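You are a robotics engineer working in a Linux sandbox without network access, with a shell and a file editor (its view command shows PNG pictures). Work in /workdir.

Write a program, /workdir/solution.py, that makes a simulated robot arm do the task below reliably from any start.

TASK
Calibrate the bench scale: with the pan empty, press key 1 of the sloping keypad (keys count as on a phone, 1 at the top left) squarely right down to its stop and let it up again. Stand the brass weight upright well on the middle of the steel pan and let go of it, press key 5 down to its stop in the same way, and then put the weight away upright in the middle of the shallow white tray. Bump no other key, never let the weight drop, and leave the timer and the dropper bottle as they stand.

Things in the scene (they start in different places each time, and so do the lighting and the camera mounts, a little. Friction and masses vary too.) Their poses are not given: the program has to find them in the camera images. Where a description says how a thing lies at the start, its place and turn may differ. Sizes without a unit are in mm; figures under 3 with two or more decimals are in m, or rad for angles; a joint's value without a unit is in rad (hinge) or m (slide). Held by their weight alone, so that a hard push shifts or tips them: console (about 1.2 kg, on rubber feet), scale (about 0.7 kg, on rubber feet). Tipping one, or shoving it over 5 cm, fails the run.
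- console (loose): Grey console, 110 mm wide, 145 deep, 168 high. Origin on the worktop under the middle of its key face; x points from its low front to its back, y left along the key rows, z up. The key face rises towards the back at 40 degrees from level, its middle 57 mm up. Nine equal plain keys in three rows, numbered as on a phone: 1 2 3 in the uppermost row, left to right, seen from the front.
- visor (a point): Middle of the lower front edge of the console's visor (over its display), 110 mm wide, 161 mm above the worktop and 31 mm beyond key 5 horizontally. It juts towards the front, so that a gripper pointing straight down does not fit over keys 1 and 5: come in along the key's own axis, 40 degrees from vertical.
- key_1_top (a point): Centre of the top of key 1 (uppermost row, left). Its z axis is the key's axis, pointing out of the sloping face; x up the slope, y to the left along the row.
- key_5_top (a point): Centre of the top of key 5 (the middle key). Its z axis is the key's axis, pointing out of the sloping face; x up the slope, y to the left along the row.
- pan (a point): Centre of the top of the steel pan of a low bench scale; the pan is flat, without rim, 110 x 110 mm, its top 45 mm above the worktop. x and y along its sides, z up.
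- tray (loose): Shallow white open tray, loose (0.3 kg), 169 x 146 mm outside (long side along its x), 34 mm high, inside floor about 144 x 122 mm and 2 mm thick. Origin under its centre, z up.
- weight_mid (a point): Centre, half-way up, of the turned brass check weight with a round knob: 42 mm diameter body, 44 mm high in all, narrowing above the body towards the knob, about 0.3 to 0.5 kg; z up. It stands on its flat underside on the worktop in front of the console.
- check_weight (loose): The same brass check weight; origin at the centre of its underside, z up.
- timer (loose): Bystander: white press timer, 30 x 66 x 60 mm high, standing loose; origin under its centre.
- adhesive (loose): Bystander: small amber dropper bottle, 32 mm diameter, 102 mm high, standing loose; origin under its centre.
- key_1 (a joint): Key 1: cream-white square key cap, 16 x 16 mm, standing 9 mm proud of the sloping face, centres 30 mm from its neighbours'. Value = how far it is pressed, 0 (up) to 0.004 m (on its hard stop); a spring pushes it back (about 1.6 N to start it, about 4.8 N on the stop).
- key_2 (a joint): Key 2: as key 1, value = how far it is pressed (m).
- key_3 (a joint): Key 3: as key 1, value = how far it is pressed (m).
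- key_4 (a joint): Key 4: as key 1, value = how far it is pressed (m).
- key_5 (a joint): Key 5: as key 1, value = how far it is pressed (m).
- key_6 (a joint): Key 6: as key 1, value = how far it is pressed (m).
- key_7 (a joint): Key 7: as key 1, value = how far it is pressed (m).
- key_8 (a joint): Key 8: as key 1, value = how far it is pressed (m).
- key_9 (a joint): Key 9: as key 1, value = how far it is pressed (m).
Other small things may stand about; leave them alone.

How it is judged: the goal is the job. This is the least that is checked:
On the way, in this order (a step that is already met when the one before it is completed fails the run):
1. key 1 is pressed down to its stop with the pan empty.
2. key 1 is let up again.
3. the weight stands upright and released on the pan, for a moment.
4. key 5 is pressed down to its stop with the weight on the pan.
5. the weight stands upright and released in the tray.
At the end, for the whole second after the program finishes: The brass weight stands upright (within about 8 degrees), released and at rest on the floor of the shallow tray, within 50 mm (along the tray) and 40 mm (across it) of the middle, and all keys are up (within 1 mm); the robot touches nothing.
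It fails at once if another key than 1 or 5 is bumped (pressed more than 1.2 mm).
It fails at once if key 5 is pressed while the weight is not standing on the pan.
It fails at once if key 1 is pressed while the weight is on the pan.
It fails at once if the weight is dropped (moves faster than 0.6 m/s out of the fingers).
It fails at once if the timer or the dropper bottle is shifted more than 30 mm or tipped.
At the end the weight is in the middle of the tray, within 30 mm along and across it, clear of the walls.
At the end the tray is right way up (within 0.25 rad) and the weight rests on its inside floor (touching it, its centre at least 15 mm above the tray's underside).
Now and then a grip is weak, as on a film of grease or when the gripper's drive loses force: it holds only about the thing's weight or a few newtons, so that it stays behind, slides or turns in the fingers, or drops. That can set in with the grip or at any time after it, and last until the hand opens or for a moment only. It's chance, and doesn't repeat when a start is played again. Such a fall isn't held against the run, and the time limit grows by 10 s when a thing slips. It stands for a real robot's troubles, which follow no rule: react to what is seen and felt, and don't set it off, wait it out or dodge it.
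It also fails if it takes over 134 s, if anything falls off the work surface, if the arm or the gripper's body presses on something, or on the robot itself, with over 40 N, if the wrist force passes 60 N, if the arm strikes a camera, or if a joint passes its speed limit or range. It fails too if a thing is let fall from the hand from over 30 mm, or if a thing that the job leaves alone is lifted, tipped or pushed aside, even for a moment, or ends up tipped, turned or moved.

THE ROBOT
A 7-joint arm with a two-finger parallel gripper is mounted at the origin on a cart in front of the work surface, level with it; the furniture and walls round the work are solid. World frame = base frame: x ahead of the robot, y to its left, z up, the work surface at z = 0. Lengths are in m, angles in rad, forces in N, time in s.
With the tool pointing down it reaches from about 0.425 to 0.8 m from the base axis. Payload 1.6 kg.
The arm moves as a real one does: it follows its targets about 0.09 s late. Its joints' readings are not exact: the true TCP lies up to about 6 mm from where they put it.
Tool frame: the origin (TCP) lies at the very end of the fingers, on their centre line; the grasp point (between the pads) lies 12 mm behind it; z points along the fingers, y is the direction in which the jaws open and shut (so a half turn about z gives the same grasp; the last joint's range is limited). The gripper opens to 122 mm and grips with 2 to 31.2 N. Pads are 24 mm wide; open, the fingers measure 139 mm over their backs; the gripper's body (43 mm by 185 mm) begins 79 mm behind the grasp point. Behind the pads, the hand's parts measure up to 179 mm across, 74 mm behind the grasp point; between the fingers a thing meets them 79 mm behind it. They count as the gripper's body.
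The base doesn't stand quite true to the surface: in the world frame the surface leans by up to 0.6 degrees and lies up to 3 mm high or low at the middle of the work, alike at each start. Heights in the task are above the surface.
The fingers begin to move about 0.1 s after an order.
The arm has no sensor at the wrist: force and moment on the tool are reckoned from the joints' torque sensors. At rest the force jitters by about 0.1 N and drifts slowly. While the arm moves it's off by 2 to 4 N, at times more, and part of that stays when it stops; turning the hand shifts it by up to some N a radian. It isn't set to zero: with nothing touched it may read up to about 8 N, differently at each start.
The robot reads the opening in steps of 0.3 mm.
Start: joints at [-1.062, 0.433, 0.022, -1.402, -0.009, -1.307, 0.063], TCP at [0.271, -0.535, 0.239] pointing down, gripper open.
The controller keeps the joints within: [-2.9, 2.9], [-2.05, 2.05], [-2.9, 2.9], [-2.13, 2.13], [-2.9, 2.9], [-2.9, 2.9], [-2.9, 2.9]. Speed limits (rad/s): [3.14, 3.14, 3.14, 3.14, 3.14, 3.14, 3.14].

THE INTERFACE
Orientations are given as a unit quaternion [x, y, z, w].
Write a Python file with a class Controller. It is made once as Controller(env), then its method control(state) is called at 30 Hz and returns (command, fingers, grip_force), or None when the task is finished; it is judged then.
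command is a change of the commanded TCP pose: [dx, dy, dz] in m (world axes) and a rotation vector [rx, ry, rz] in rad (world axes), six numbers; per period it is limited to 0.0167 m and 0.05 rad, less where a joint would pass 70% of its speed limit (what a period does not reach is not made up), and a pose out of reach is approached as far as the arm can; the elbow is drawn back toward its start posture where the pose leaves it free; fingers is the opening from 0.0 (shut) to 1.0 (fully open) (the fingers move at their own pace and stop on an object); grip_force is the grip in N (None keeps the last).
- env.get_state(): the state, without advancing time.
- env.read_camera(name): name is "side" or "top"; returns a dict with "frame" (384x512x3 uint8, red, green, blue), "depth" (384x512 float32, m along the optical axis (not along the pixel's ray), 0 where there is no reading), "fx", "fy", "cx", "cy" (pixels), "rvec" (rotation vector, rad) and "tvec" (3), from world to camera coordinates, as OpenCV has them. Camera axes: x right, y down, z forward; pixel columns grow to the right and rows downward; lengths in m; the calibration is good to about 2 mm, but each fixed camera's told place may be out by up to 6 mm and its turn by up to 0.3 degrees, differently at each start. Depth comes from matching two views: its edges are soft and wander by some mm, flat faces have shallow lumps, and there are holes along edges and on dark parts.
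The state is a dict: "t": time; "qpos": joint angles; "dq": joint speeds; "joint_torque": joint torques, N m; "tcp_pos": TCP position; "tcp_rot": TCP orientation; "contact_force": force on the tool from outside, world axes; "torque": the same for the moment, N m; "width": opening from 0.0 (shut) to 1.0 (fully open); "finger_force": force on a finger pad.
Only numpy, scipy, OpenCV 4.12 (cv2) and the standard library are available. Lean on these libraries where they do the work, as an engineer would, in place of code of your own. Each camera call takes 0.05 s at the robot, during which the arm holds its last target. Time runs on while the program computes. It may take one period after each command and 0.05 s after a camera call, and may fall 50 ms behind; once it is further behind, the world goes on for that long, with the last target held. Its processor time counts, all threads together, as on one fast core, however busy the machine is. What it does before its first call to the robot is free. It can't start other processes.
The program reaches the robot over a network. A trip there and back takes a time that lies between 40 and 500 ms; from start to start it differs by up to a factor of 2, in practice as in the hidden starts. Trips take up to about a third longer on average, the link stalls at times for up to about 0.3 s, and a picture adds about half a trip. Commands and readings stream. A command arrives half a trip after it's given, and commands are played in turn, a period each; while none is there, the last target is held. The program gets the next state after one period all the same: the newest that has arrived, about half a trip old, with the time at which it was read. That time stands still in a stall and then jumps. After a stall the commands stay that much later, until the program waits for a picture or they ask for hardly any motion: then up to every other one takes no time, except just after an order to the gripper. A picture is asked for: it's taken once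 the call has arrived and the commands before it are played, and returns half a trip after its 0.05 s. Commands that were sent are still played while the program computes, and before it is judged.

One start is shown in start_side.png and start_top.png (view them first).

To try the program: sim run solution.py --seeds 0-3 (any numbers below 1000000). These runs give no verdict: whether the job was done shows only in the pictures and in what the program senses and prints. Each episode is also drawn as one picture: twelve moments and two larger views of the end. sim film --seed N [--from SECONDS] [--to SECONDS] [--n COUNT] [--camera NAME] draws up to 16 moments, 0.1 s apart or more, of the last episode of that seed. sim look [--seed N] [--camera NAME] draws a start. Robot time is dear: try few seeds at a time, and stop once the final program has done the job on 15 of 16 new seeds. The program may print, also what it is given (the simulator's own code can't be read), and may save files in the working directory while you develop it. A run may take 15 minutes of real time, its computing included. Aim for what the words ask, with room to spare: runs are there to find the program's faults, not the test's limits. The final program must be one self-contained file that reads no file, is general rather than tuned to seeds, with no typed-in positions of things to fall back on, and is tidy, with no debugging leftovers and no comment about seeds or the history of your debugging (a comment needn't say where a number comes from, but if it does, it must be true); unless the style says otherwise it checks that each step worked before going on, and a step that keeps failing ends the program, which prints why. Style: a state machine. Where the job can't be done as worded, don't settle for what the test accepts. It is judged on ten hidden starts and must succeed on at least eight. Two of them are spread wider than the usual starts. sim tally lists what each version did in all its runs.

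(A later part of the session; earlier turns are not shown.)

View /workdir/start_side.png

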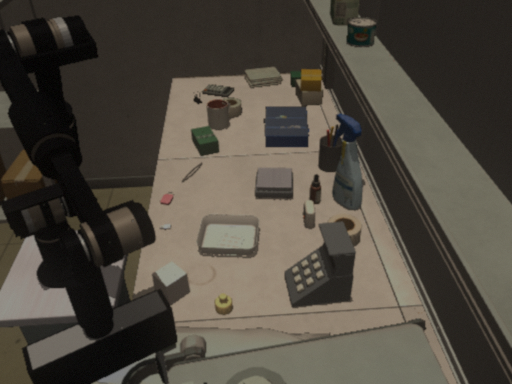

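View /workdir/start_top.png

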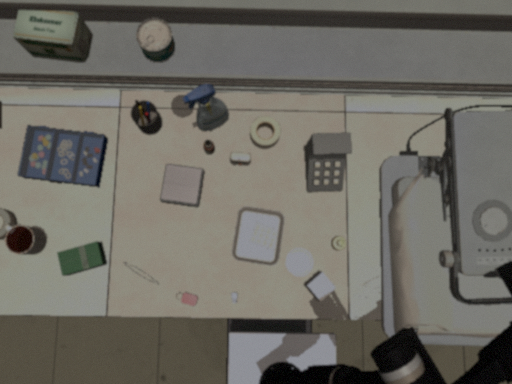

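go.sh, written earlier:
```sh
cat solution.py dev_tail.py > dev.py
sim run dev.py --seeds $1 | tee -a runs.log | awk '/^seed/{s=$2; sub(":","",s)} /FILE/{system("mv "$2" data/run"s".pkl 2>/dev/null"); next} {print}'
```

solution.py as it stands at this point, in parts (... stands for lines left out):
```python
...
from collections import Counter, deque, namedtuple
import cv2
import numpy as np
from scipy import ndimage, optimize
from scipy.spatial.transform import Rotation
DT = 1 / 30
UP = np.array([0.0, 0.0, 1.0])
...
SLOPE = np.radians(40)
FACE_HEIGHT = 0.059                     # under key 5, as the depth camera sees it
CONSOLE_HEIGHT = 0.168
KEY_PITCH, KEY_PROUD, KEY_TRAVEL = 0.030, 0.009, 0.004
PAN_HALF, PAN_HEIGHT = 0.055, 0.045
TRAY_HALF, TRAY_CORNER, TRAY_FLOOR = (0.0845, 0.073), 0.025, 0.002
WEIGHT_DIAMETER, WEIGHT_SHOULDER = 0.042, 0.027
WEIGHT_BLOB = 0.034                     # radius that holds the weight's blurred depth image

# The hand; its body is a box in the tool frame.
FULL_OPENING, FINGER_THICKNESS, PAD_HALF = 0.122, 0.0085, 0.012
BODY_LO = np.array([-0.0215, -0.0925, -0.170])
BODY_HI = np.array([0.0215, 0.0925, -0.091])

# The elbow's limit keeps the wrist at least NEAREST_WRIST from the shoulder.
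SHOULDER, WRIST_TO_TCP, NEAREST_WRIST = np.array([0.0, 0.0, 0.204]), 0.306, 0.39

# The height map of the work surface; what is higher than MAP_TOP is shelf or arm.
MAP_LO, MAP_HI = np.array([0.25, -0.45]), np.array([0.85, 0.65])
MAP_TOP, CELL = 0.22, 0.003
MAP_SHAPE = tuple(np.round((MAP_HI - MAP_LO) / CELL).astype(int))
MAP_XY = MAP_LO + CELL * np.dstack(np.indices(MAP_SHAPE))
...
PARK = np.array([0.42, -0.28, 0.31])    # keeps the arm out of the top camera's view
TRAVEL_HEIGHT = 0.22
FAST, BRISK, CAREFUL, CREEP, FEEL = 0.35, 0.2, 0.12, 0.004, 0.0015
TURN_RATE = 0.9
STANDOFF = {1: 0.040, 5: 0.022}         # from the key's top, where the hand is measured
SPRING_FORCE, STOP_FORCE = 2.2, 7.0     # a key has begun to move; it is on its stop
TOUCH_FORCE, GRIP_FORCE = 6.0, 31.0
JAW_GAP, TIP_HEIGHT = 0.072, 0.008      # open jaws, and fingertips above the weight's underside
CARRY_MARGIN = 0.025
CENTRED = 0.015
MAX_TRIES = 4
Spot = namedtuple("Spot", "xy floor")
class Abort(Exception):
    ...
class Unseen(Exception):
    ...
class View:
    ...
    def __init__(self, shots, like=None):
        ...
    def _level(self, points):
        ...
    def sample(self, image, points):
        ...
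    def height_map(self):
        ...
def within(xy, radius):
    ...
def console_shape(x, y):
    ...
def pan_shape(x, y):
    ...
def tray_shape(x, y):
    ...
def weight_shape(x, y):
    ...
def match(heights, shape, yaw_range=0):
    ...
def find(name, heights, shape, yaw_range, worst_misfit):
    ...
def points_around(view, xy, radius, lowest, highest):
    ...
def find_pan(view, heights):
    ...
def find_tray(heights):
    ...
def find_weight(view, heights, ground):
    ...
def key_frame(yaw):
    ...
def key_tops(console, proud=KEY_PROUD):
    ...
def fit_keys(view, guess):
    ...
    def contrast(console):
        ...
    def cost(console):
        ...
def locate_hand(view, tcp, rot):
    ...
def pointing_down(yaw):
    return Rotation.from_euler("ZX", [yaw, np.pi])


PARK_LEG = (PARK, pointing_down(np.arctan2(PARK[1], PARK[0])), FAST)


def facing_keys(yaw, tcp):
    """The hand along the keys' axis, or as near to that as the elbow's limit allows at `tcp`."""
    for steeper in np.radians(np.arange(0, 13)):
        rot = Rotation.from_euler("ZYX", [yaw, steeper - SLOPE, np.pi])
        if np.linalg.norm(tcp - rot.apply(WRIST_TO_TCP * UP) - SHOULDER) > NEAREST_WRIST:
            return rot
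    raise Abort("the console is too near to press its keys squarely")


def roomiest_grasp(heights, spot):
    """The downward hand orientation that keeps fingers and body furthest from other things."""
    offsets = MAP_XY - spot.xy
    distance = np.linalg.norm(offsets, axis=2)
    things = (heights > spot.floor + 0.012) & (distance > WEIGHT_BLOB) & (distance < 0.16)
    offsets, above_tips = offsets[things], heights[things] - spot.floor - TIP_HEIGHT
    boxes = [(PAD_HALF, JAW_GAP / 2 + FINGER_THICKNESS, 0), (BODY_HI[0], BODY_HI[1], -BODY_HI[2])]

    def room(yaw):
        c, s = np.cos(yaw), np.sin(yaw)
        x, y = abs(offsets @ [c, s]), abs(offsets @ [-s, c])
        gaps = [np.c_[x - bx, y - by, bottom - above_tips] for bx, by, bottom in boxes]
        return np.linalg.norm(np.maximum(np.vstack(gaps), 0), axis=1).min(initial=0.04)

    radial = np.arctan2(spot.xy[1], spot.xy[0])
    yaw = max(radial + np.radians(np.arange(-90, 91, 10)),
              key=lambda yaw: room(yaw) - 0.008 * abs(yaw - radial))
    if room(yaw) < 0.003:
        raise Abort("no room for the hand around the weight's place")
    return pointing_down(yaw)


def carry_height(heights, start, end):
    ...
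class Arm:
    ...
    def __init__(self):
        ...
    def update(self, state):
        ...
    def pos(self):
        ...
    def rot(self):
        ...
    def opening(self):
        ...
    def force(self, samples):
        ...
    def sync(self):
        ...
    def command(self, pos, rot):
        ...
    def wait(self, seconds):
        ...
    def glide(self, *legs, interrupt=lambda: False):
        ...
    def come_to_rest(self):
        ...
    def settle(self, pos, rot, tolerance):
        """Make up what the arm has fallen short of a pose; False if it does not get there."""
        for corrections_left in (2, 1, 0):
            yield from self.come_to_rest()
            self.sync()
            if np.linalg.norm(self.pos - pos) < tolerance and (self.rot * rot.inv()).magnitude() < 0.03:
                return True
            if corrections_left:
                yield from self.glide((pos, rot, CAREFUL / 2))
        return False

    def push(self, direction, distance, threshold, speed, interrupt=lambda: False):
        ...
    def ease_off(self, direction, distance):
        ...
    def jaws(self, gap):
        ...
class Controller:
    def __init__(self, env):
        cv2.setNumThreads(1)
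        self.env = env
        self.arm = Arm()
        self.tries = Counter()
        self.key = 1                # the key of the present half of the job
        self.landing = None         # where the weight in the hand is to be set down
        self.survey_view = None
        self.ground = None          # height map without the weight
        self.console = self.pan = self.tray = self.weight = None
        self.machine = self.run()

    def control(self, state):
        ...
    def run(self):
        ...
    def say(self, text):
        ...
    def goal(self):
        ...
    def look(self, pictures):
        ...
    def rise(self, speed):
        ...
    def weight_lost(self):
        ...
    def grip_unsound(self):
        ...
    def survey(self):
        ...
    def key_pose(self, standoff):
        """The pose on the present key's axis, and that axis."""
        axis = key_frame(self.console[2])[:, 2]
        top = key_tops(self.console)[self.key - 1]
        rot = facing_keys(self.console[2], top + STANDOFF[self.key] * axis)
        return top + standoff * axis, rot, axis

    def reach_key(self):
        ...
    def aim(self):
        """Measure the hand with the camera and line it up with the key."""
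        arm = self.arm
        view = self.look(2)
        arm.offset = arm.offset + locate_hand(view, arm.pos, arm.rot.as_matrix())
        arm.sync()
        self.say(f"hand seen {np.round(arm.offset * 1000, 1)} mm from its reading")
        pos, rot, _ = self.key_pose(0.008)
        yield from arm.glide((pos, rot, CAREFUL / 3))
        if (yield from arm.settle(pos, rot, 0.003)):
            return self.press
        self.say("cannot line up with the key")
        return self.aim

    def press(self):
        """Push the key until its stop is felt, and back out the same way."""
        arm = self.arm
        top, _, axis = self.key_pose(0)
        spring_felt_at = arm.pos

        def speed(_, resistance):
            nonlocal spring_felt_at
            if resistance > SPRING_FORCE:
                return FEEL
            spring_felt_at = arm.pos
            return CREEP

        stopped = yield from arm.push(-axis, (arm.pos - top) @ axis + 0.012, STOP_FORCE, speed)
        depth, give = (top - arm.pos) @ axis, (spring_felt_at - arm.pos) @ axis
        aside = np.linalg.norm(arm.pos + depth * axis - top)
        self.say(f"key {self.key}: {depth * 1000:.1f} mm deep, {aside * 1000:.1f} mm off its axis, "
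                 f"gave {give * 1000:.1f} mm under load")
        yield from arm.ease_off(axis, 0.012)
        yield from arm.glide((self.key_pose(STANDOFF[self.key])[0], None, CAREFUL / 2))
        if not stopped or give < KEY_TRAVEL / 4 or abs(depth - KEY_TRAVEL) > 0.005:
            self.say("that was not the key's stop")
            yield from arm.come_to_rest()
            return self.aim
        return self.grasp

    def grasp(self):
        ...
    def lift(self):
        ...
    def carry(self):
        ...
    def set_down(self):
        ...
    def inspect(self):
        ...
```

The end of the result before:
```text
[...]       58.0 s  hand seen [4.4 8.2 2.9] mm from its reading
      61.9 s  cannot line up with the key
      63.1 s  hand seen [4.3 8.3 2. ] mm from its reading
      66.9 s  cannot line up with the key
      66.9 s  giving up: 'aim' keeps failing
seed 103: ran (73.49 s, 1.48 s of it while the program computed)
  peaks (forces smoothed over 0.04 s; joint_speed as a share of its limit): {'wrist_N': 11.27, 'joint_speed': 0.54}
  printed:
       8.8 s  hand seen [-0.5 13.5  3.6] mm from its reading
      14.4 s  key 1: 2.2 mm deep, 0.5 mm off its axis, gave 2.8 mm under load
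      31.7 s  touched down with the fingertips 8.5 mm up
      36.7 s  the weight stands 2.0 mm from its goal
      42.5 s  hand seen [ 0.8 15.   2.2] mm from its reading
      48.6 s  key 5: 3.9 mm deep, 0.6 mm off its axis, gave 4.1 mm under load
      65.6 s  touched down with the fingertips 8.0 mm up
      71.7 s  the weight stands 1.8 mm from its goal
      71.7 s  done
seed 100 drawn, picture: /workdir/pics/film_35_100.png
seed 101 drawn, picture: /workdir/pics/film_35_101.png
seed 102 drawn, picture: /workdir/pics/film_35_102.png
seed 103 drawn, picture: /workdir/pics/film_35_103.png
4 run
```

```bash
cd /workdir; bash go.sh 102 | tail -14; python3 - <<'E'
from solution import *
import pickle
np.set_printoptions(precision=2,suppress=True,linewidth=200)
d=pickle.load(open('data/run102.pkl','rb')); print(d['console']*1000)
i=[i for i,t in d['said'] if t=='reach_key'][-1]
F=key_frame(d['console'][2]);K=key_tops(d['console'])[4]; R=facing_keys(d['console'][2],K+.022*F[:,2])
print(np.linalg.norm(K+.328*F[:,2]-SHOULDER))
for l in d['log'][i+45:i+420:9]: print('%.1f'%l['t'],(l['p']+l['off']-K)@F*1000,(l['tcp_pos']+l['off']-K)@F*1000,np.degrees((Rotation.from_quat(l['tcp_rot'])*R.inv()).as_rotvec()@F),l['qpos'])
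E
```

```text
      47.6 s  hand seen [4.5 7.7 2.4] mm from its reading
      52.0 s  cannot line up with the key
      52.0 s  aim
      53.3 s  hand seen [4.6 8.5 3.1] mm from its reading
      57.2 s  cannot line up with the key
      57.2 s  aim
      58.4 s  hand seen [4.7 8.3 2.5] mm from its reading
      62.3 s  cannot line up with the key
      62.3 s  aim
      63.5 s  hand seen [4.3 8.  3.1] mm from its reading
      67.4 s  cannot line up with the key
      67.4 s  giving up: 'aim' keeps failing
seed 102 drawn, picture: /workdir/pics/film_36_102.png
1 run
[ 599.23  -70.68 -195.92]
0.4039799190460016
43.5 [ 84.03  -0.   122.15] [ 99.11 -45.85 173.16] [-1.59  7.97 -4.14] [ 0.04  0.08 -0.17 -1.94 -0.09 -0.56  0.22]
43.8 [ 65.52  -0.   100.09] [102.9    5.03 144.19] [0.37 0.05 0.2 ] [ 0.17  0.12 -0.2  -2.06 -0.31 -0.3   0.44]
44.1 [47.01 -0.   78.02] [ 87.57   5.65 123.74] [ 0.38 -0.38  0.29] [ 0.23  0.16 -0.26 -2.09 -0.34 -0.21  0.48]
44.4 [28.5  -0.   55.96] [65.08  4.07 97.59] [ 0.27 -0.21  0.18] [ 0.32  0.24 -0.37 -2.11 -0.24 -0.11  0.41]
44.7 [10.08 -0.   34.01] [50.55  4.68 80.2 ] [ 0.34 -0.18  0.23] [ 0.34  0.3  -0.41 -2.12 -0.03 -0.06  0.22]
45.0 [ 0.18 -0.   22.22] [29.79  5.   55.4 ] [ 0.37 -0.25  0.49] [ 0.28  0.35 -0.35 -2.12  0.43  0.   -0.25]
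45.3 [ 0. -0. 22.] [14.51  4.46 34.53] [ 0.25 -0.08  0.42] [ 0.08  0.35 -0.15 -2.12  1.05  0.05 -0.92]
45.6 [ 0. -0. 22.] [11.39  3.87 27.3 ] [-0.01  0.18  0.2 ] [ 0.03  0.36 -0.1  -2.13  1.08  0.07 -0.95]
45.9 [ 0. -0. 22.] [10.15  4.45 27.01] [0.01 0.27 0.21] [ 0.03  0.36 -0.1  -2.13  1.07  0.07 -0.95]
46.2 [ 0. -0. 22.] [ 9.95  2.54 26.81] [-0.11  0.31  0.05] [ 0.03  0.36 -0.1  -2.13  1.07  0.07 -0.95]
47.8 [10.34  0.98 26.74] [10.6   1.01 27.21] [-0.16  0.3   0.01] [ 0.03  0.36 -0.1  -2.13  1.07  0.07 -0.95]
48.1 [ 6.1   0.58 19.05] [10.59  1.   27.21] [-0.16  0.3   0.01] [ 0.03  0.36 -0.1  -2.13  1.07  0.07 -0.95]
48.4 [0.91 0.09 9.65] [10.5   1.1  26.07] [-0.16  0.32  0.01] [ 0.02  0.36 -0.09 -2.13  1.07  0.07 -0.94]
48.7 [ 0. -0.  8.] [ 9.24  1.7  17.74] [-0.18  0.45  0.01] [-0.    0.38 -0.05 -2.13  1.01  0.09 -0.88]
49.0 [ 0. -0.  8.] [7.73 2.17 9.09] [-0.2   0.54  0.01] [-0.02  0.4  -0.03 -2.13  0.94  0.11 -0.81]
49.3 [ 0. -0.  8.] [7.64 2.5  7.53] [-0.17  0.52 -0.02] [-0.02  0.4  -0.03 -2.13  0.9   0.11 -0.77]
49.6 [6.35 1.98 7.65] [7.61 1.88 7.73] [-0.24  0.51 -0.02] [-0.01  0.4  -0.03 -2.13  0.9   0.11 -0.77]
49.9 [0.19 0.06 7.99] [7.48 2.26 7.79] [-0.21  0.53  0.02] [-0.01  0.4  -0.04 -2.13  0.9   0.11 -0.77]
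50.2 [ 0. -0.  8.] [7.15 2.27 7.54] [-0.21  0.57  0.04] [-0.01  0.4  -0.04 -2.13  0.9   0.11 -0.77]
50.5 [ 0. -0.  8.] [7.12 2.05 7.22] [-0.24  0.56  0.03] [-0.01  0.4  -0.04 -2.13  0.9   0.11 -0.77]
50.8 [7.18 1.89 7.26] [7.29 1.92 7.26] [-0.27  0.53  0.03] [-0.01  0.4  -0.04 -2.13  0.9   0.11 -0.77]
51.1 [1.83 0.48 7.81] [7.31 1.89 7.26] [-0.27  0.53  0.03] [-0.01  0.4  -0.04 -2.13  0.9   0.11 -0.77]
51.4 [ 0. -0.  8.] [7.35 1.85 7.25] [-0.28  0.52  0.03] [-0.01  0.4  -0.04 -2.13  0.9   0.12 -0.77]
51.7 [ 0. -0.  8.] [7.67 1.69 7.24] [-0.3   0.48  0.01] [-0.01  0.4  -0.04 -2.13  0.89  0.12 -0.76]
52.0 [7.87 2.64 7.49] [8.12 2.41 7.8 ] [-0.29  0.47  0.  ] [-0.01  0.4  -0.04 -2.13  0.89  0.12 -0.76]
53.6 [4.93 1.65 7.68] [7.84 2.62 7.49] [-0.26  0.51 -0.01] [-0.01  0.41 -0.03 -2.13  0.89  0.12 -0.76]
53.9 [0.06 0.02 8.  ] [7.87 2.62 7.49] [-0.26  0.5  -0.01] [-0.01  0.4  -0.03 -2.13  0.89  0.12 -0.76]
54.2 [0. 0. 8.] [7.99 2.38 7.29] [-0.25  0.5  -0.02] [-0.02  0.4  -0.03 -2.13  0.89  0.12 -0.76]
54.5 [0. 0. 8.] [8.09 2.27 7.19] [-0.24  0.49 -0.01] [-0.02  0.4  -0.03 -2.13  0.89  0.12 -0.76]
54.8 [7.34 2.05 7.26] [8.12 2.27 7.18] [-0.23  0.49  0.01] [-0.02  0.41 -0.03 -2.13  0.89  0.12 -0.76]
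55.1 [0.49 0.14 7.95] [8.14 2.27 7.18] [-0.23  0.49 -0.  ] [-0.02  0.4  -0.03 -2.13  0.89  0.12 -0.76]
55.4 [0. 0. 8.] [7.89 2.24 6.97] [-0.24  0.52  0.  ] [-0.02  0.41 -0.03 -2.13  0.89  0.12 -0.76]
55.7 [0. 0. 8.] [7.74 2.26 6.9 ] [-0.24  0.53 -0.03] [-0.02  0.41 -0.03 -2.13  0.89  0.12 -0.76]
56.0 [7.57 2.18 6.94] [7.77 2.24 6.9 ] [-0.24  0.53 -0.  ] [-0.02  0.41 -0.03 -2.13  0.89  0.12 -0.76]
56.3 [1.35 0.39 7.81] [7.8  2.24 6.91] [-0.24  0.53 -0.02] [-0.02  0.41 -0.03 -2.13  0.89  0.12 -0.76]
56.6 [0. 0. 8.] [7.83 2.21 6.9 ] [-0.25  0.52 -0.02] [-0.02  0.41 -0.03 -2.13  0.89  0.12 -0.76]
56.9 [0. 0. 8.] [7.84 2.21 6.91] [-0.25  0.52  0.03] [-0.02  0.41 -0.03 -2.13  0.89  0.12 -0.76]
57.2 [7.59 1.58 6.41] [7.61 1.68 6.4 ] [-0.28  0.52  0.01] [-0.02  0.41 -0.03 -2.13  0.89  0.12 -0.76]
58.7 [4.64 0.96 7.03] [7.59 1.58 6.41] [-0.29  0.52  0.01] [-0.02  0.41 -0.03 -2.13  0.89  0.12 -0.76]
59.0 [0.04 0.01 7.99] [7.57 1.77 6.41] [-0.28  0.52  0.02] [-0.02  0.41 -0.03 -2.13  0.89  0.12 -0.76]
59.3 [0. 0. 8.] [7.44 2.1  6.49] [-0.28  0.53  0.03] [-0.02  0.41 -0.03 -2.13  0.89  0.12 -0.77]
59.6 [0. 0. 8.] [7.15 2.33 6.52] [-0.25  0.58  0.03] [-0.02  0.41 -0.03 -2.13  0.89  0.12 -0.77]
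```

```bash
cd /workdir; python3 - <<'E'
s=open('solution.py').read()
def rep(a,b):
    global s
    assert s.count(a)==1,a
    s=s.replace(a,b)
a=s.index("def facing_keys(");b=s.index("def roomiest_grasp(")
s=s[:a]+'''def wrist_distance(tcp, rot):
    return np.linalg.norm(tcp - rot.apply(WRIST_TO_TCP * UP) - SHOULDER)


def facing_keys(yaw, tcp, nearest_wrist):
    """The hand along the keys' axis, or as near to that as the elbow's limit allows at `tcp`."""
    for steeper in np.radians(np.arange(0, 15)):
        rot = Rotation.from_euler("ZYX", [yaw, steeper - SLOPE, np.pi])
        if wrist_distance(tcp, rot) > nearest_wrist:
            return rot
    raise Abort("the console is too near to press its keys squarely")


'''+s[b:]
rep("# The elbow's limit keeps the wrist at least NEAREST_WRIST from the shoulder.","# The elbow's limit keeps the wrist NEAREST_WRIST from the shoulder, in some postures further.")
rep("top + STANDOFF[self.key] * axis)","top + STANDOFF[self.key] * axis, self.nearest_wrist)")
rep("        self.survey_view = None\n","        self.nearest_wrist = NEAREST_WRIST\n        self.survey_view = None\n")
rep('''        self.say("cannot line up with the key")
''','''        self.say("cannot line up with the key")
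        if abs(arm.state["qpos"][3]) > ELBOW_LIMIT - 0.03:
            self.nearest_wrist = wrist_distance(arm.pos, arm.rot) + 0.004
            self.say("the elbow is at its limit: holding the hand a little steeper")
''')
rep("SHOULDER, WRIST_TO_TCP, NEAREST_WRIST = np.array([0.0, 0.0, 0.204]), 0.306, 0.39","ELBOW_LIMIT, NEAREST_WRIST = 2.13, 0.39\nSHOULDER, WRIST_TO_TCP = np.array([0.0, 0.0, 0.204]), 0.306")
rep('''            if np.linalg.norm(self.pos - pos) < tolerance and (self.rot * rot.inv()).magnitude() < 0.03:
''','''            turned = (self.rot * rot.inv()).magnitude()
            if np.linalg.norm(self.pos - pos) < tolerance and turned < 0.03:
''')
rep('''        self.say(f"key {self.key}: {depth * 1000:.1f} mm deep, {aside * 1000:.1f} mm off its axis, "
                 f"gave {give * 1000:.1f} mm under load")''','''        askew = np.degrees(np.arccos(min(-arm.rot.apply(UP) @ axis, 1)))
        self.say(f"key {self.key}: {depth * 1000:.1f} mm deep, gave {give * 1000:.1f} mm, "
                 f"{aside * 1000:.1f} mm and {askew:.1f} degrees off its axis")''')
open('solution.py','w').write(s)
E
cat > air_tail.py <<'E'

class Controller(Controller):
    def run(s):
        yield from s.survey(); arm=s.arm; arm.gap=0
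        yield from arm.glide(PARK_LEG)
        for xy in ([.385,.10],[.365,.10]):
            rot=pointing_down(.25); p=np.r_[xy,.02]
            yield from arm.glide((np.r_[xy,.2],rot,FAST),(p+.05*UP,None,BRISK),(p,None,.06))
            yield from arm.come_to_rest()
            print(xy,((arm.pos-p)*1000).round(1),np.degrees((arm.rot*rot.inv()).magnitude()).round(1),arm.state['qpos'].round(2))
            yield from arm.glide(s.rise(BRISK))
E
cat solution.py air_tail.py > air.py; sim run air.py --seeds 9; bash go.sh 102 | tail -24
```

```text
seed 9: ran (15.31 s, 0.77 s of it while the program computed)
  peaks (forces smoothed over 0.04 s; joint_speed as a share of its limit): {'wrist_N': 2.91, 'joint_speed': 0.46}
  printed:
    [0.385, 0.1] [ 1.4 -2.6  3.2] 0.5 [ 0.66  0.45 -0.41 -2.12  0.3  -0.61 -0.21]
    [0.365, 0.1] [ 1.4 -2.3  3.3] 0.5 [ 0.88  0.53 -0.69 -2.12  0.56 -0.66 -0.44]
seed 9 drawn, picture: /workdir/pics/film_37_9.png
1 run
      28.5 s  carry
      31.5 s  set_down
      35.7 s  touched down with the fingertips 7.6 mm up
      37.0 s  inspect
      41.6 s  the weight stands 2.6 mm from its goal
      41.6 s  reach_key
      46.4 s  aim
      47.6 s  hand seen [4.5 7.7 2.4] mm from its reading
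      51.9 s  cannot line up with the key
      51.9 s  the elbow is at its limit: holding the hand a little steeper
      51.9 s  aim
      53.2 s  hand seen [4.7 8.1 2.9] mm from its reading
      54.5 s  press
      58.7 s  key 5: 2.4 mm deep, gave 4.2 mm, 0.1 mm and 4.0 degrees off its axis
      59.8 s  grasp
      68.9 s  lift
      70.7 s  carry
      73.0 s  set_down
      76.2 s  touched down with the fingertips 9.9 mm up
      77.5 s  inspect
      82.3 s  the weight stands 3.5 mm from its goal
      82.3 s  done
seed 102 drawn, picture: /workdir/pics/film_38_102.png
1 run
```

```bash
cd /workdir; rm final.log; cat > fin.sh <<'E'
sim run solution.py --seeds $1 | tee -a final.log | grep -Ev ' s  (survey|reach_key|aim|press|grasp|lift|carry|set_down|inspect)$|printed|hand seen' | sed 's/(forces.*limit)//'
E
bash fin.sh 200-203; bash fin.sh 204-207
```

```text
seed 200: ran (74.91 s, 1.53 s of it while the program computed)
  peaks : {'wrist_N': 10.77, 'joint_speed': 0.52}
      13.9 s  key 1: 1.5 mm deep, gave 3.9 mm, 1.1 mm and 0.1 degrees off its axis
      32.5 s  touched down with the fingertips 7.4 mm up
      37.7 s  the weight stands 3.9 mm from its goal
      49.4 s  key 5: 2.9 mm deep, gave 4.2 mm, 0.1 mm and 0.0 degrees off its axis
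      67.4 s  touched down with the fingertips 6.1 mm up
      73.1 s  the weight stands 1.3 mm from its goal
      73.1 s  done
seed 201: ran (73.46 s, 1.51 s of it while the program computed)
  peaks : {'wrist_N': 11.59, 'joint_speed': 0.37}
      14.8 s  key 1: 3.9 mm deep, gave 2.2 mm, 0.4 mm and 0.0 degrees off its axis
      31.9 s  touched down with the fingertips 8.0 mm up
      37.0 s  the weight stands 5.0 mm from its goal
      48.5 s  key 5: 3.7 mm deep, gave 4.2 mm, 0.4 mm and 0.0 degrees off its axis
      65.5 s  touched down with the fingertips 6.7 mm up
      71.7 s  the weight stands 3.0 mm from its goal
      71.7 s  done
seed 202: ran (88.6 s, 1.88 s of it while the program computed)
  peaks : {'wrist_N': 13.7, 'joint_speed': 0.77}
      14.4 s  key 1: 2.0 mm deep, gave 3.4 mm, 0.6 mm and 0.0 degrees off its axis
      25.1 s  the weight slips while it is lifted
      25.8 s  the weight has slipped out of the fingers
      29.0 s  the weight stands 476.3 mm from its goal
      45.0 s  touched down with the fingertips 8.6 mm up
      50.9 s  the weight stands 1.8 mm from its goal
      62.0 s  key 5: 2.1 mm deep, gave 2.7 mm, 0.1 mm and 0.0 degrees off its axis
      81.0 s  touched down with the fingertips 6.4 mm up
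      86.8 s  the weight stands 5.8 mm from its goal
      86.8 s  done
seed 203: ran (76.76 s, 1.51 s of it while the program computed)
  peaks : {'wrist_N': 12.62, 'joint_speed': 0.43}
      16.9 s  key 1: 4.9 mm deep, gave 4.1 mm, 0.1 mm and 0.0 degrees off its axis
      33.0 s  touched down with the fingertips 8.2 mm up
      38.4 s  the weight stands 2.2 mm from its goal
      50.8 s  key 5: 3.4 mm deep, gave 3.6 mm, 0.1 mm and 0.0 degrees off its axis
      68.2 s  touched down with the fingertips 8.3 mm up
      74.9 s  the weight stands 0.9 mm from its goal
      74.9 s  done
seed 200 drawn, picture: /workdir/pics/film_42_200.png
seed 201 drawn, picture: /workdir/pics/film_42_201.png
seed 202 drawn, picture: /workdir/pics/film_42_202.png
seed 203 drawn, picture: /workdir/pics/film_42_203.png
4 run
seed 204: ran (77.08 s, 1.53 s of it while the program computed)
  peaks : {'wrist_N': 16.56, 'joint_speed': 0.69}
      15.8 s  key 1: 2.1 mm deep, gave 4.2 mm, 0.1 mm and 0.0 degrees off its axis
      35.0 s  touched down with the fingertips 7.7 mm up
      40.3 s  the weight stands 5.7 mm from its goal
      51.5 s  key 5: 2.6 mm deep, gave 3.3 mm, 1.2 mm and 0.1 degrees off its axis
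      69.0 s  touched down with the fingertips 8.6 mm up
      75.2 s  the weight stands 1.8 mm from its goal
      75.2 s  done
seed 205: ran (73.73 s, 1.53 s of it while the program computed)
  peaks : {'wrist_N': 11.21, 'joint_speed': 0.42}
      14.2 s  key 1: 2.7 mm deep, gave 1.5 mm, 0.8 mm and 0.1 degrees off its axis
      33.1 s  touched down with the fingertips 12.5 mm up
      37.9 s  the weight stands 2.3 mm from its goal
      48.7 s  key 5: 2.1 mm deep, gave 2.6 mm, 0.1 mm and 0.0 degrees off its axis
      66.4 s  touched down with the fingertips 8.9 mm up
      72.0 s  the weight stands 1.5 mm from its goal
      72.0 s  done
seed 206: ran (75.65 s, 1.52 s of it while the program computed)
  peaks : {'wrist_N': 11.4, 'joint_speed': 0.39}
      15.6 s  key 1: 3.8 mm deep, gave 4.1 mm, 0.0 mm and 0.0 degrees off its axis
      32.6 s  touched down with the fingertips 12.3 mm up
      38.3 s  the weight stands 2.8 mm from its goal
      48.8 s  key 5: 3.0 mm deep, gave 2.9 mm, 1.2 mm and 0.1 degrees off its axis
      68.0 s  touched down with the fingertips 6.0 mm up
      73.8 s  the weight stands 4.0 mm from its goal
      73.8 s  done
seed 207: ran (79.12 s, 1.51 s of it while the program computed)
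  peaks : {'wrist_N': 13.62, 'joint_speed': 0.74}
      15.5 s  key 1: 2.8 mm deep, gave 2.5 mm, 0.2 mm and 0.0 degrees off its axis
      34.7 s  touched down with the fingertips 8.8 mm up
      40.7 s  the weight stands 4.4 mm from its goal
      52.6 s  key 5: 3.0 mm deep, gave 4.1 mm, 0.2 mm and 0.0 degrees off its axis
      70.9 s  touched down with the fingertips 8.5 mm up
      77.3 s  the weight stands 7.9 mm from its goal
      77.3 s  done
seed 204 drawn, picture: /workdir/pics/film_46_204.png
seed 205 drawn, picture: /workdir/pics/film_46_205.png
seed 206 drawn, picture: /workdir/pics/film_46_206.png
seed 207 drawn, picture: /workdir/pics/film_46_207.png
4 run
```

View /workdir/pics/film_42_202.png

```bash
cd /workdir; sim film --seed 205 --from 12 --to 15.3 --n 4 --camera side; bash fin.sh 208-211
```

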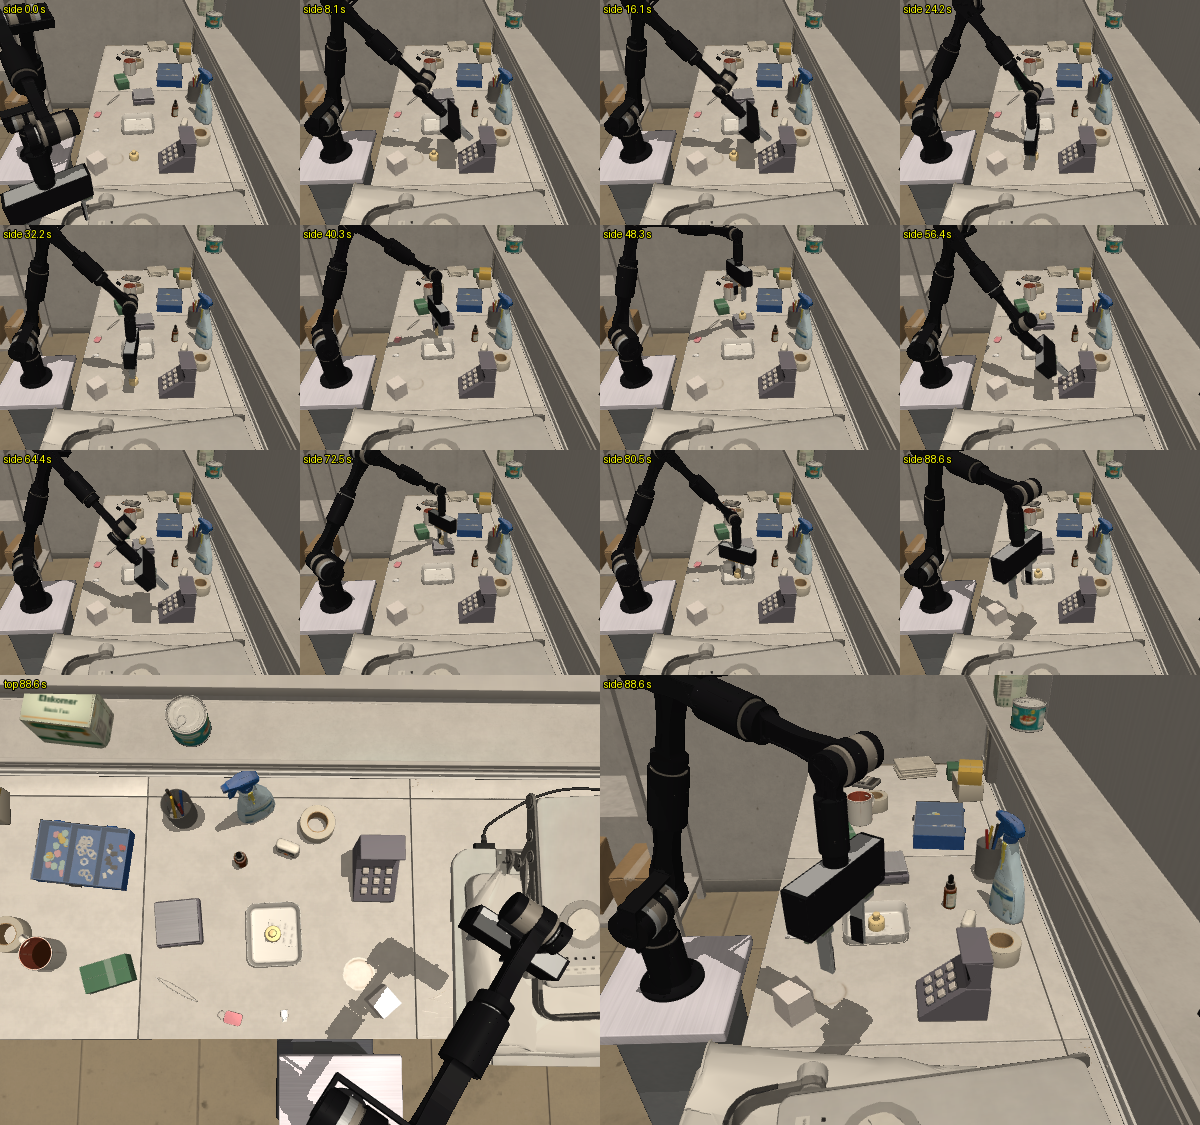

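```text
picture: /workdir/pics/part_2_205.png
seed 208: ran (73.96 s, 1.46 s of it while the program computed)
  peaks : {'wrist_N': 12.46, 'joint_speed': 0.38}
      14.8 s  key 1: 3.5 mm deep, gave 2.5 mm, 0.3 mm and 0.0 degrees off its axis
      33.2 s  touched down with the fingertips 9.1 mm up
      39.0 s  the weight stands 1.5 mm from its goal
      49.6 s  key 5: 3.0 mm deep, gave 3.8 mm, 0.2 mm and 0.0 degrees off its axis
      66.7 s  touched down with the fingertips 8.0 mm up
      72.2 s  the weight stands 1.6 mm from its goal
      72.2 s  done
seed 209: ran (76.68 s, 1.52 s of it while the program computed)
  peaks : {'wrist_N': 10.78, 'joint_speed': 0.62}
      14.4 s  key 1: 3.3 mm deep, gave 2.2 mm, 0.6 mm and 0.1 degrees off its axis
      34.6 s  touched down with the fingertips 8.1 mm up
      40.1 s  the weight stands 2.5 mm from its goal
      51.3 s  key 5: 2.9 mm deep, gave 4.1 mm, 0.3 mm and 0.0 degrees off its axis
      69.3 s  touched down with the fingertips 5.2 mm up
      74.9 s  the weight stands 2.5 mm from its goal
      74.9 s  done
seed 210: ran (79.28 s, 1.51 s of it while the program computed)
  peaks : {'wrist_N': 12.23, 'joint_speed': 0.69}
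      16.0 s  key 1: 3.3 mm deep, gave 4.2 mm, 0.2 mm and 0.0 degrees off its axis
      33.6 s  touched down with the fingertips 13.3 mm up
      40.0 s  the weight stands 2.9 mm from its goal
      51.9 s  key 5: 3.1 mm deep, gave 3.2 mm, 1.6 mm and 0.1 degrees off its axis
      71.3 s  touched down with the fingertips 6.0 mm up
      77.3 s  the weight stands 5.0 mm from its goal
      77.3 s  done
seed 211: ran (78.28 s, 1.5 s of it while the program computed)
  peaks : {'wrist_N': 11.51, 'joint_speed': 0.79}
      14.8 s  key 1: 2.5 mm deep, gave 2.1 mm, 0.6 mm and 0.1 degrees off its axis
      33.7 s  touched down with the fingertips 6.7 mm up
      39.3 s  the weight stands 1.0 mm from its goal
      52.4 s  key 5: 3.5 mm deep, gave 4.0 mm, 0.1 mm and 0.0 degrees off its axis
      70.1 s  touched down with the fingertips 8.9 mm up
      76.5 s  the weight stands 2.1 mm from its goal
      76.5 s  done
seed 208 drawn, picture: /workdir/pics/film_50_208.png
seed 209 drawn, picture: /workdir/pics/film_50_209.png
seed 210 drawn, picture: /workdir/pics/film_50_210.png
seed 211 drawn, picture: /workdir/pics/film_50_211.png
4 run
```

```bash
cd /workdir; bash fin.sh 212-215; sim tally; python3 - <<'E'
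import cv2,glob,numpy as np,re
ims=[cv2.imread(glob.glob(f'pics/film_*_{s}.png')[0])[770:1040,110:470] for s in range(200,216)]
cv2.imwrite('pics/ends.png',cv2.resize(np.vstack([np.hstack(ims[i:i+4]) for i in range(0,16,4)]),None,fx=1.3,fy=1.3))
t=open('final.log').read()
for p in (r"([\d.]+) mm deep",r"([\d.]+) mm and",r"([\d.]+) degrees",r"stands ([\d.]+) mm",r"wrist_N': ([\d.]+)",r"joint_speed': ([\d.]+)",r"ran \(([\d.]+)"):
    v=sorted(map(float,re.findall(p,t))); print(p,v[0],v[-3:])
print(t.count('s  done'),t.count('giving'),t.count('slips'))
E
```

View /workdir/pics/ends.png

```text
seed 212: ran (84.13 s, 1.48 s of it while the program computed)
  peaks : {'wrist_N': 16.89, 'joint_speed': 0.66}
      15.5 s  key 1: 2.7 mm deep, gave 4.0 mm, 0.2 mm and 0.0 degrees off its axis
      38.6 s  touched down with the fingertips 8.2 mm up
      45.2 s  the weight stands 3.8 mm from its goal
      57.6 s  key 5: 3.1 mm deep, gave 3.9 mm, 1.0 mm and 0.1 degrees off its axis
      76.9 s  touched down with the fingertips 7.0 mm up
      82.3 s  the weight stands 3.8 mm from its goal
      82.3 s  done
seed 213: ran (72.94 s, 1.57 s of it while the program computed)
  peaks : {'wrist_N': 12.59, 'joint_speed': 0.41}
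      14.9 s  key 1: 2.5 mm deep, gave 2.4 mm, 0.2 mm and 0.0 degrees off its axis
      31.9 s  touched down with the fingertips 8.0 mm up
      36.6 s  the weight stands 2.6 mm from its goal
      47.3 s  key 5: 3.2 mm deep, gave 3.2 mm, 0.6 mm and 0.1 degrees off its axis
      65.4 s  touched down with the fingertips 4.9 mm up
      71.2 s  the weight stands 2.3 mm from its goal
      71.2 s  done
seed 214: ran (74.33 s, 1.48 s of it while the program computed)
  peaks : {'wrist_N': 10.54, 'joint_speed': 0.44}
      14.6 s  key 1: 3.0 mm deep, gave 2.5 mm, 0.1 mm and 0.0 degrees off its axis
      32.8 s  touched down with the fingertips 7.8 mm up
      38.3 s  the weight stands 4.1 mm from its goal
      50.0 s  key 5: 4.0 mm deep, gave 4.1 mm, 0.0 mm and 0.0 degrees off its axis
      67.1 s  touched down with the fingertips 9.6 mm up
      72.6 s  the weight stands 2.6 mm from its goal
      72.6 s  done
seed 215: ran (73.15 s, 1.47 s of it while the program computed)
  peaks : {'wrist_N': 11.61, 'joint_speed': 0.55}
      14.9 s  key 1: 2.0 mm deep, gave 2.8 mm, 0.2 mm and 0.0 degrees off its axis
      31.9 s  touched down with the fingertips 8.1 mm up
      37.1 s  the weight stands 3.1 mm from its goal
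      48.0 s  key 5: 1.8 mm deep, gave 3.0 mm, 1.5 mm and 0.1 degrees off its axis
      65.0 s  touched down with the fingertips 10.4 mm up
      71.3 s  the weight stands 4.9 mm from its goal
      71.3 s  done
seed 212 drawn, picture: /workdir/pics/film_54_212.png
seed 213 drawn, picture: /workdir/pics/film_54_213.png
seed 214 drawn, picture: /workdir/pics/film_54_214.png
seed 215 drawn, picture: /workdir/pics/film_54_215.png
4 run
versions 1-3: 17 runs
version 4, dev.py: 2 runs, on seeds 0,11; peak wrist force 20 N, highest fall 0 mm, largest shift of a thing to be left alone 0 mm
version 5, dev.py: 4 runs, on seeds 1-3,8; peak wrist force 14 N, highest fall 0 mm, largest shift of a thing to be left alone 0 mm
version 6, dev.py: 4 runs, on seeds 4-7; peak wrist force 15 N, highest fall 0 mm, largest shift of a thing to be left alone 0 mm
version 7, fault.py: 1 runs, on seeds 9; peak wrist force 10 N, highest fall 47 mm, largest shift of a thing to be left alone 0 mm
version 8, air.py: 1 runs, on seeds 9; peak wrist force 3 N, highest fall 0 mm, largest shift of a thing to be left alone 0 mm
version 9, fault.py: 1 runs, on seeds 10; peak wrist force 11 N, highest fall 15 mm, largest shift of a thing to be left alone 0 mm
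version 10, fault.py: 1 runs, on seeds 12; peak wrist force 6 N, highest fall 15 mm, largest shift of a thing to be left alone 0 mm
version 11, solution.py: 4 runs, on seeds 100-103; peak wrist force 12 N, highest fall 0 mm, largest shift of a thing to be left alone 0 mm
version 12, dev.py: 1 runs, on seeds 102; peak wrist force 10 N, highest fall 0 mm, largest shift of a thing to be left alone 0 mm
version 13, air.py: 1 runs, on seeds 9; peak wrist force 3 N, highest fall 0 mm, largest shift of a thing to be left alone 0 mm
version 14, dev.py: 1 runs, on seeds 102; peak wrist force 14 N, highest fall 0 mm, largest shift of a thing to be left alone 0 mm
version 15, solution.py as it stands: 16 runs, on seeds 200-215; peak wrist force 17 N, highest fall 0 mm, largest shift of a thing to be left alone 0 mm
([\d.]+) mm deep 1.5 [3.9, 4.0, 4.9]
([\d.]+) mm and 0.0 [1.2, 1.5, 1.6]
([\d.]+) degrees 0.0 [0.1, 0.1, 0.1]
stands ([\d.]+) mm 0.9 [5.8, 7.9, 476.3]
wrist_N': ([\d.]+) 10.54 [13.7, 16.56, 16.89]
joint_speed': ([\d.]+) 0.37 [0.74, 0.77, 0.79]
ran \(([\d.]+) 72.94 [79.28, 84.13, 88.6]
16 0 1
```

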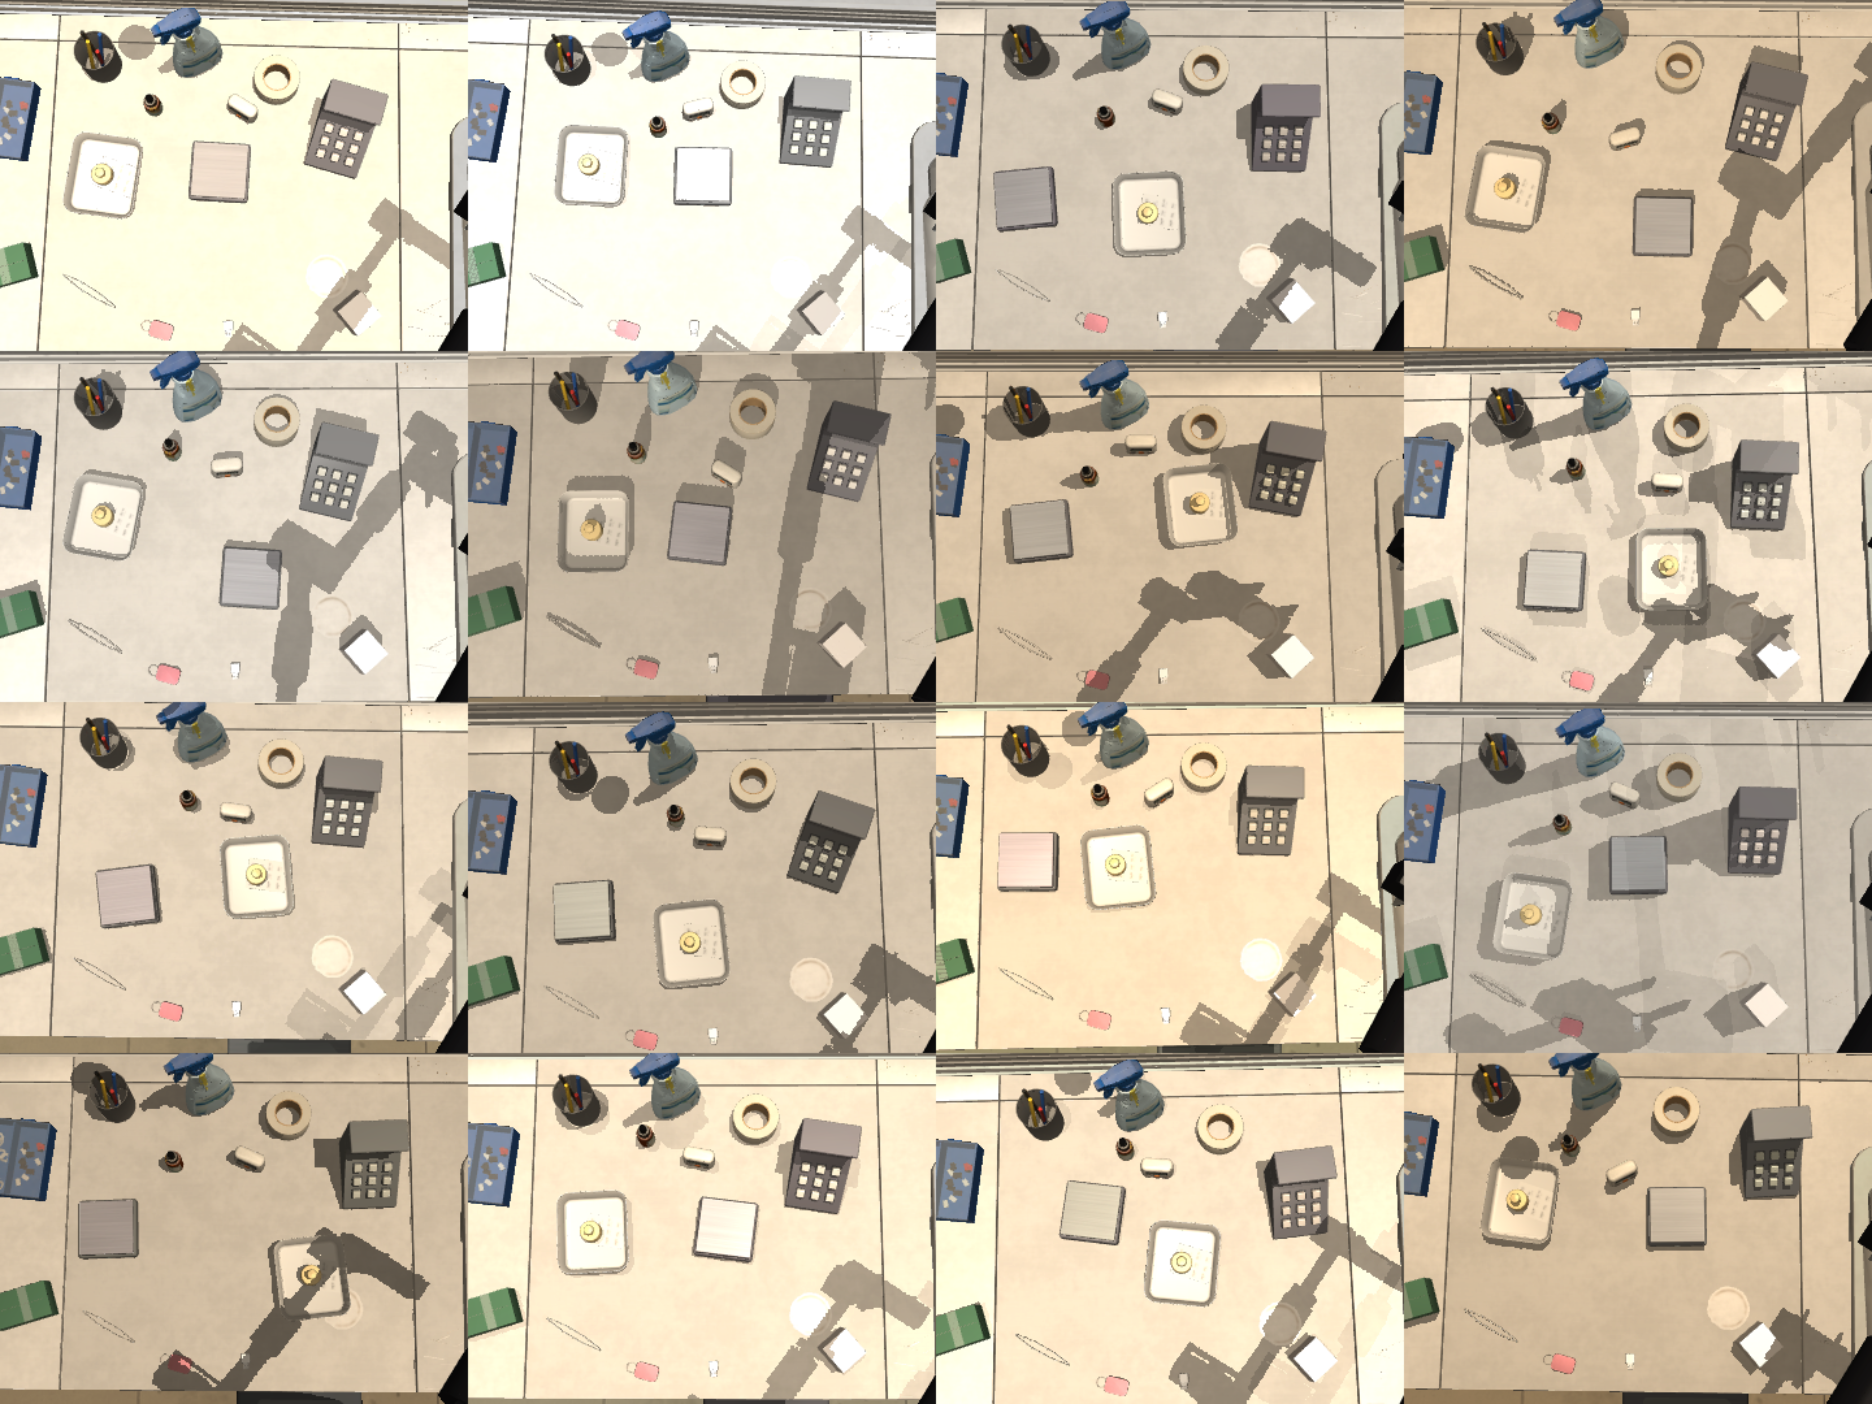

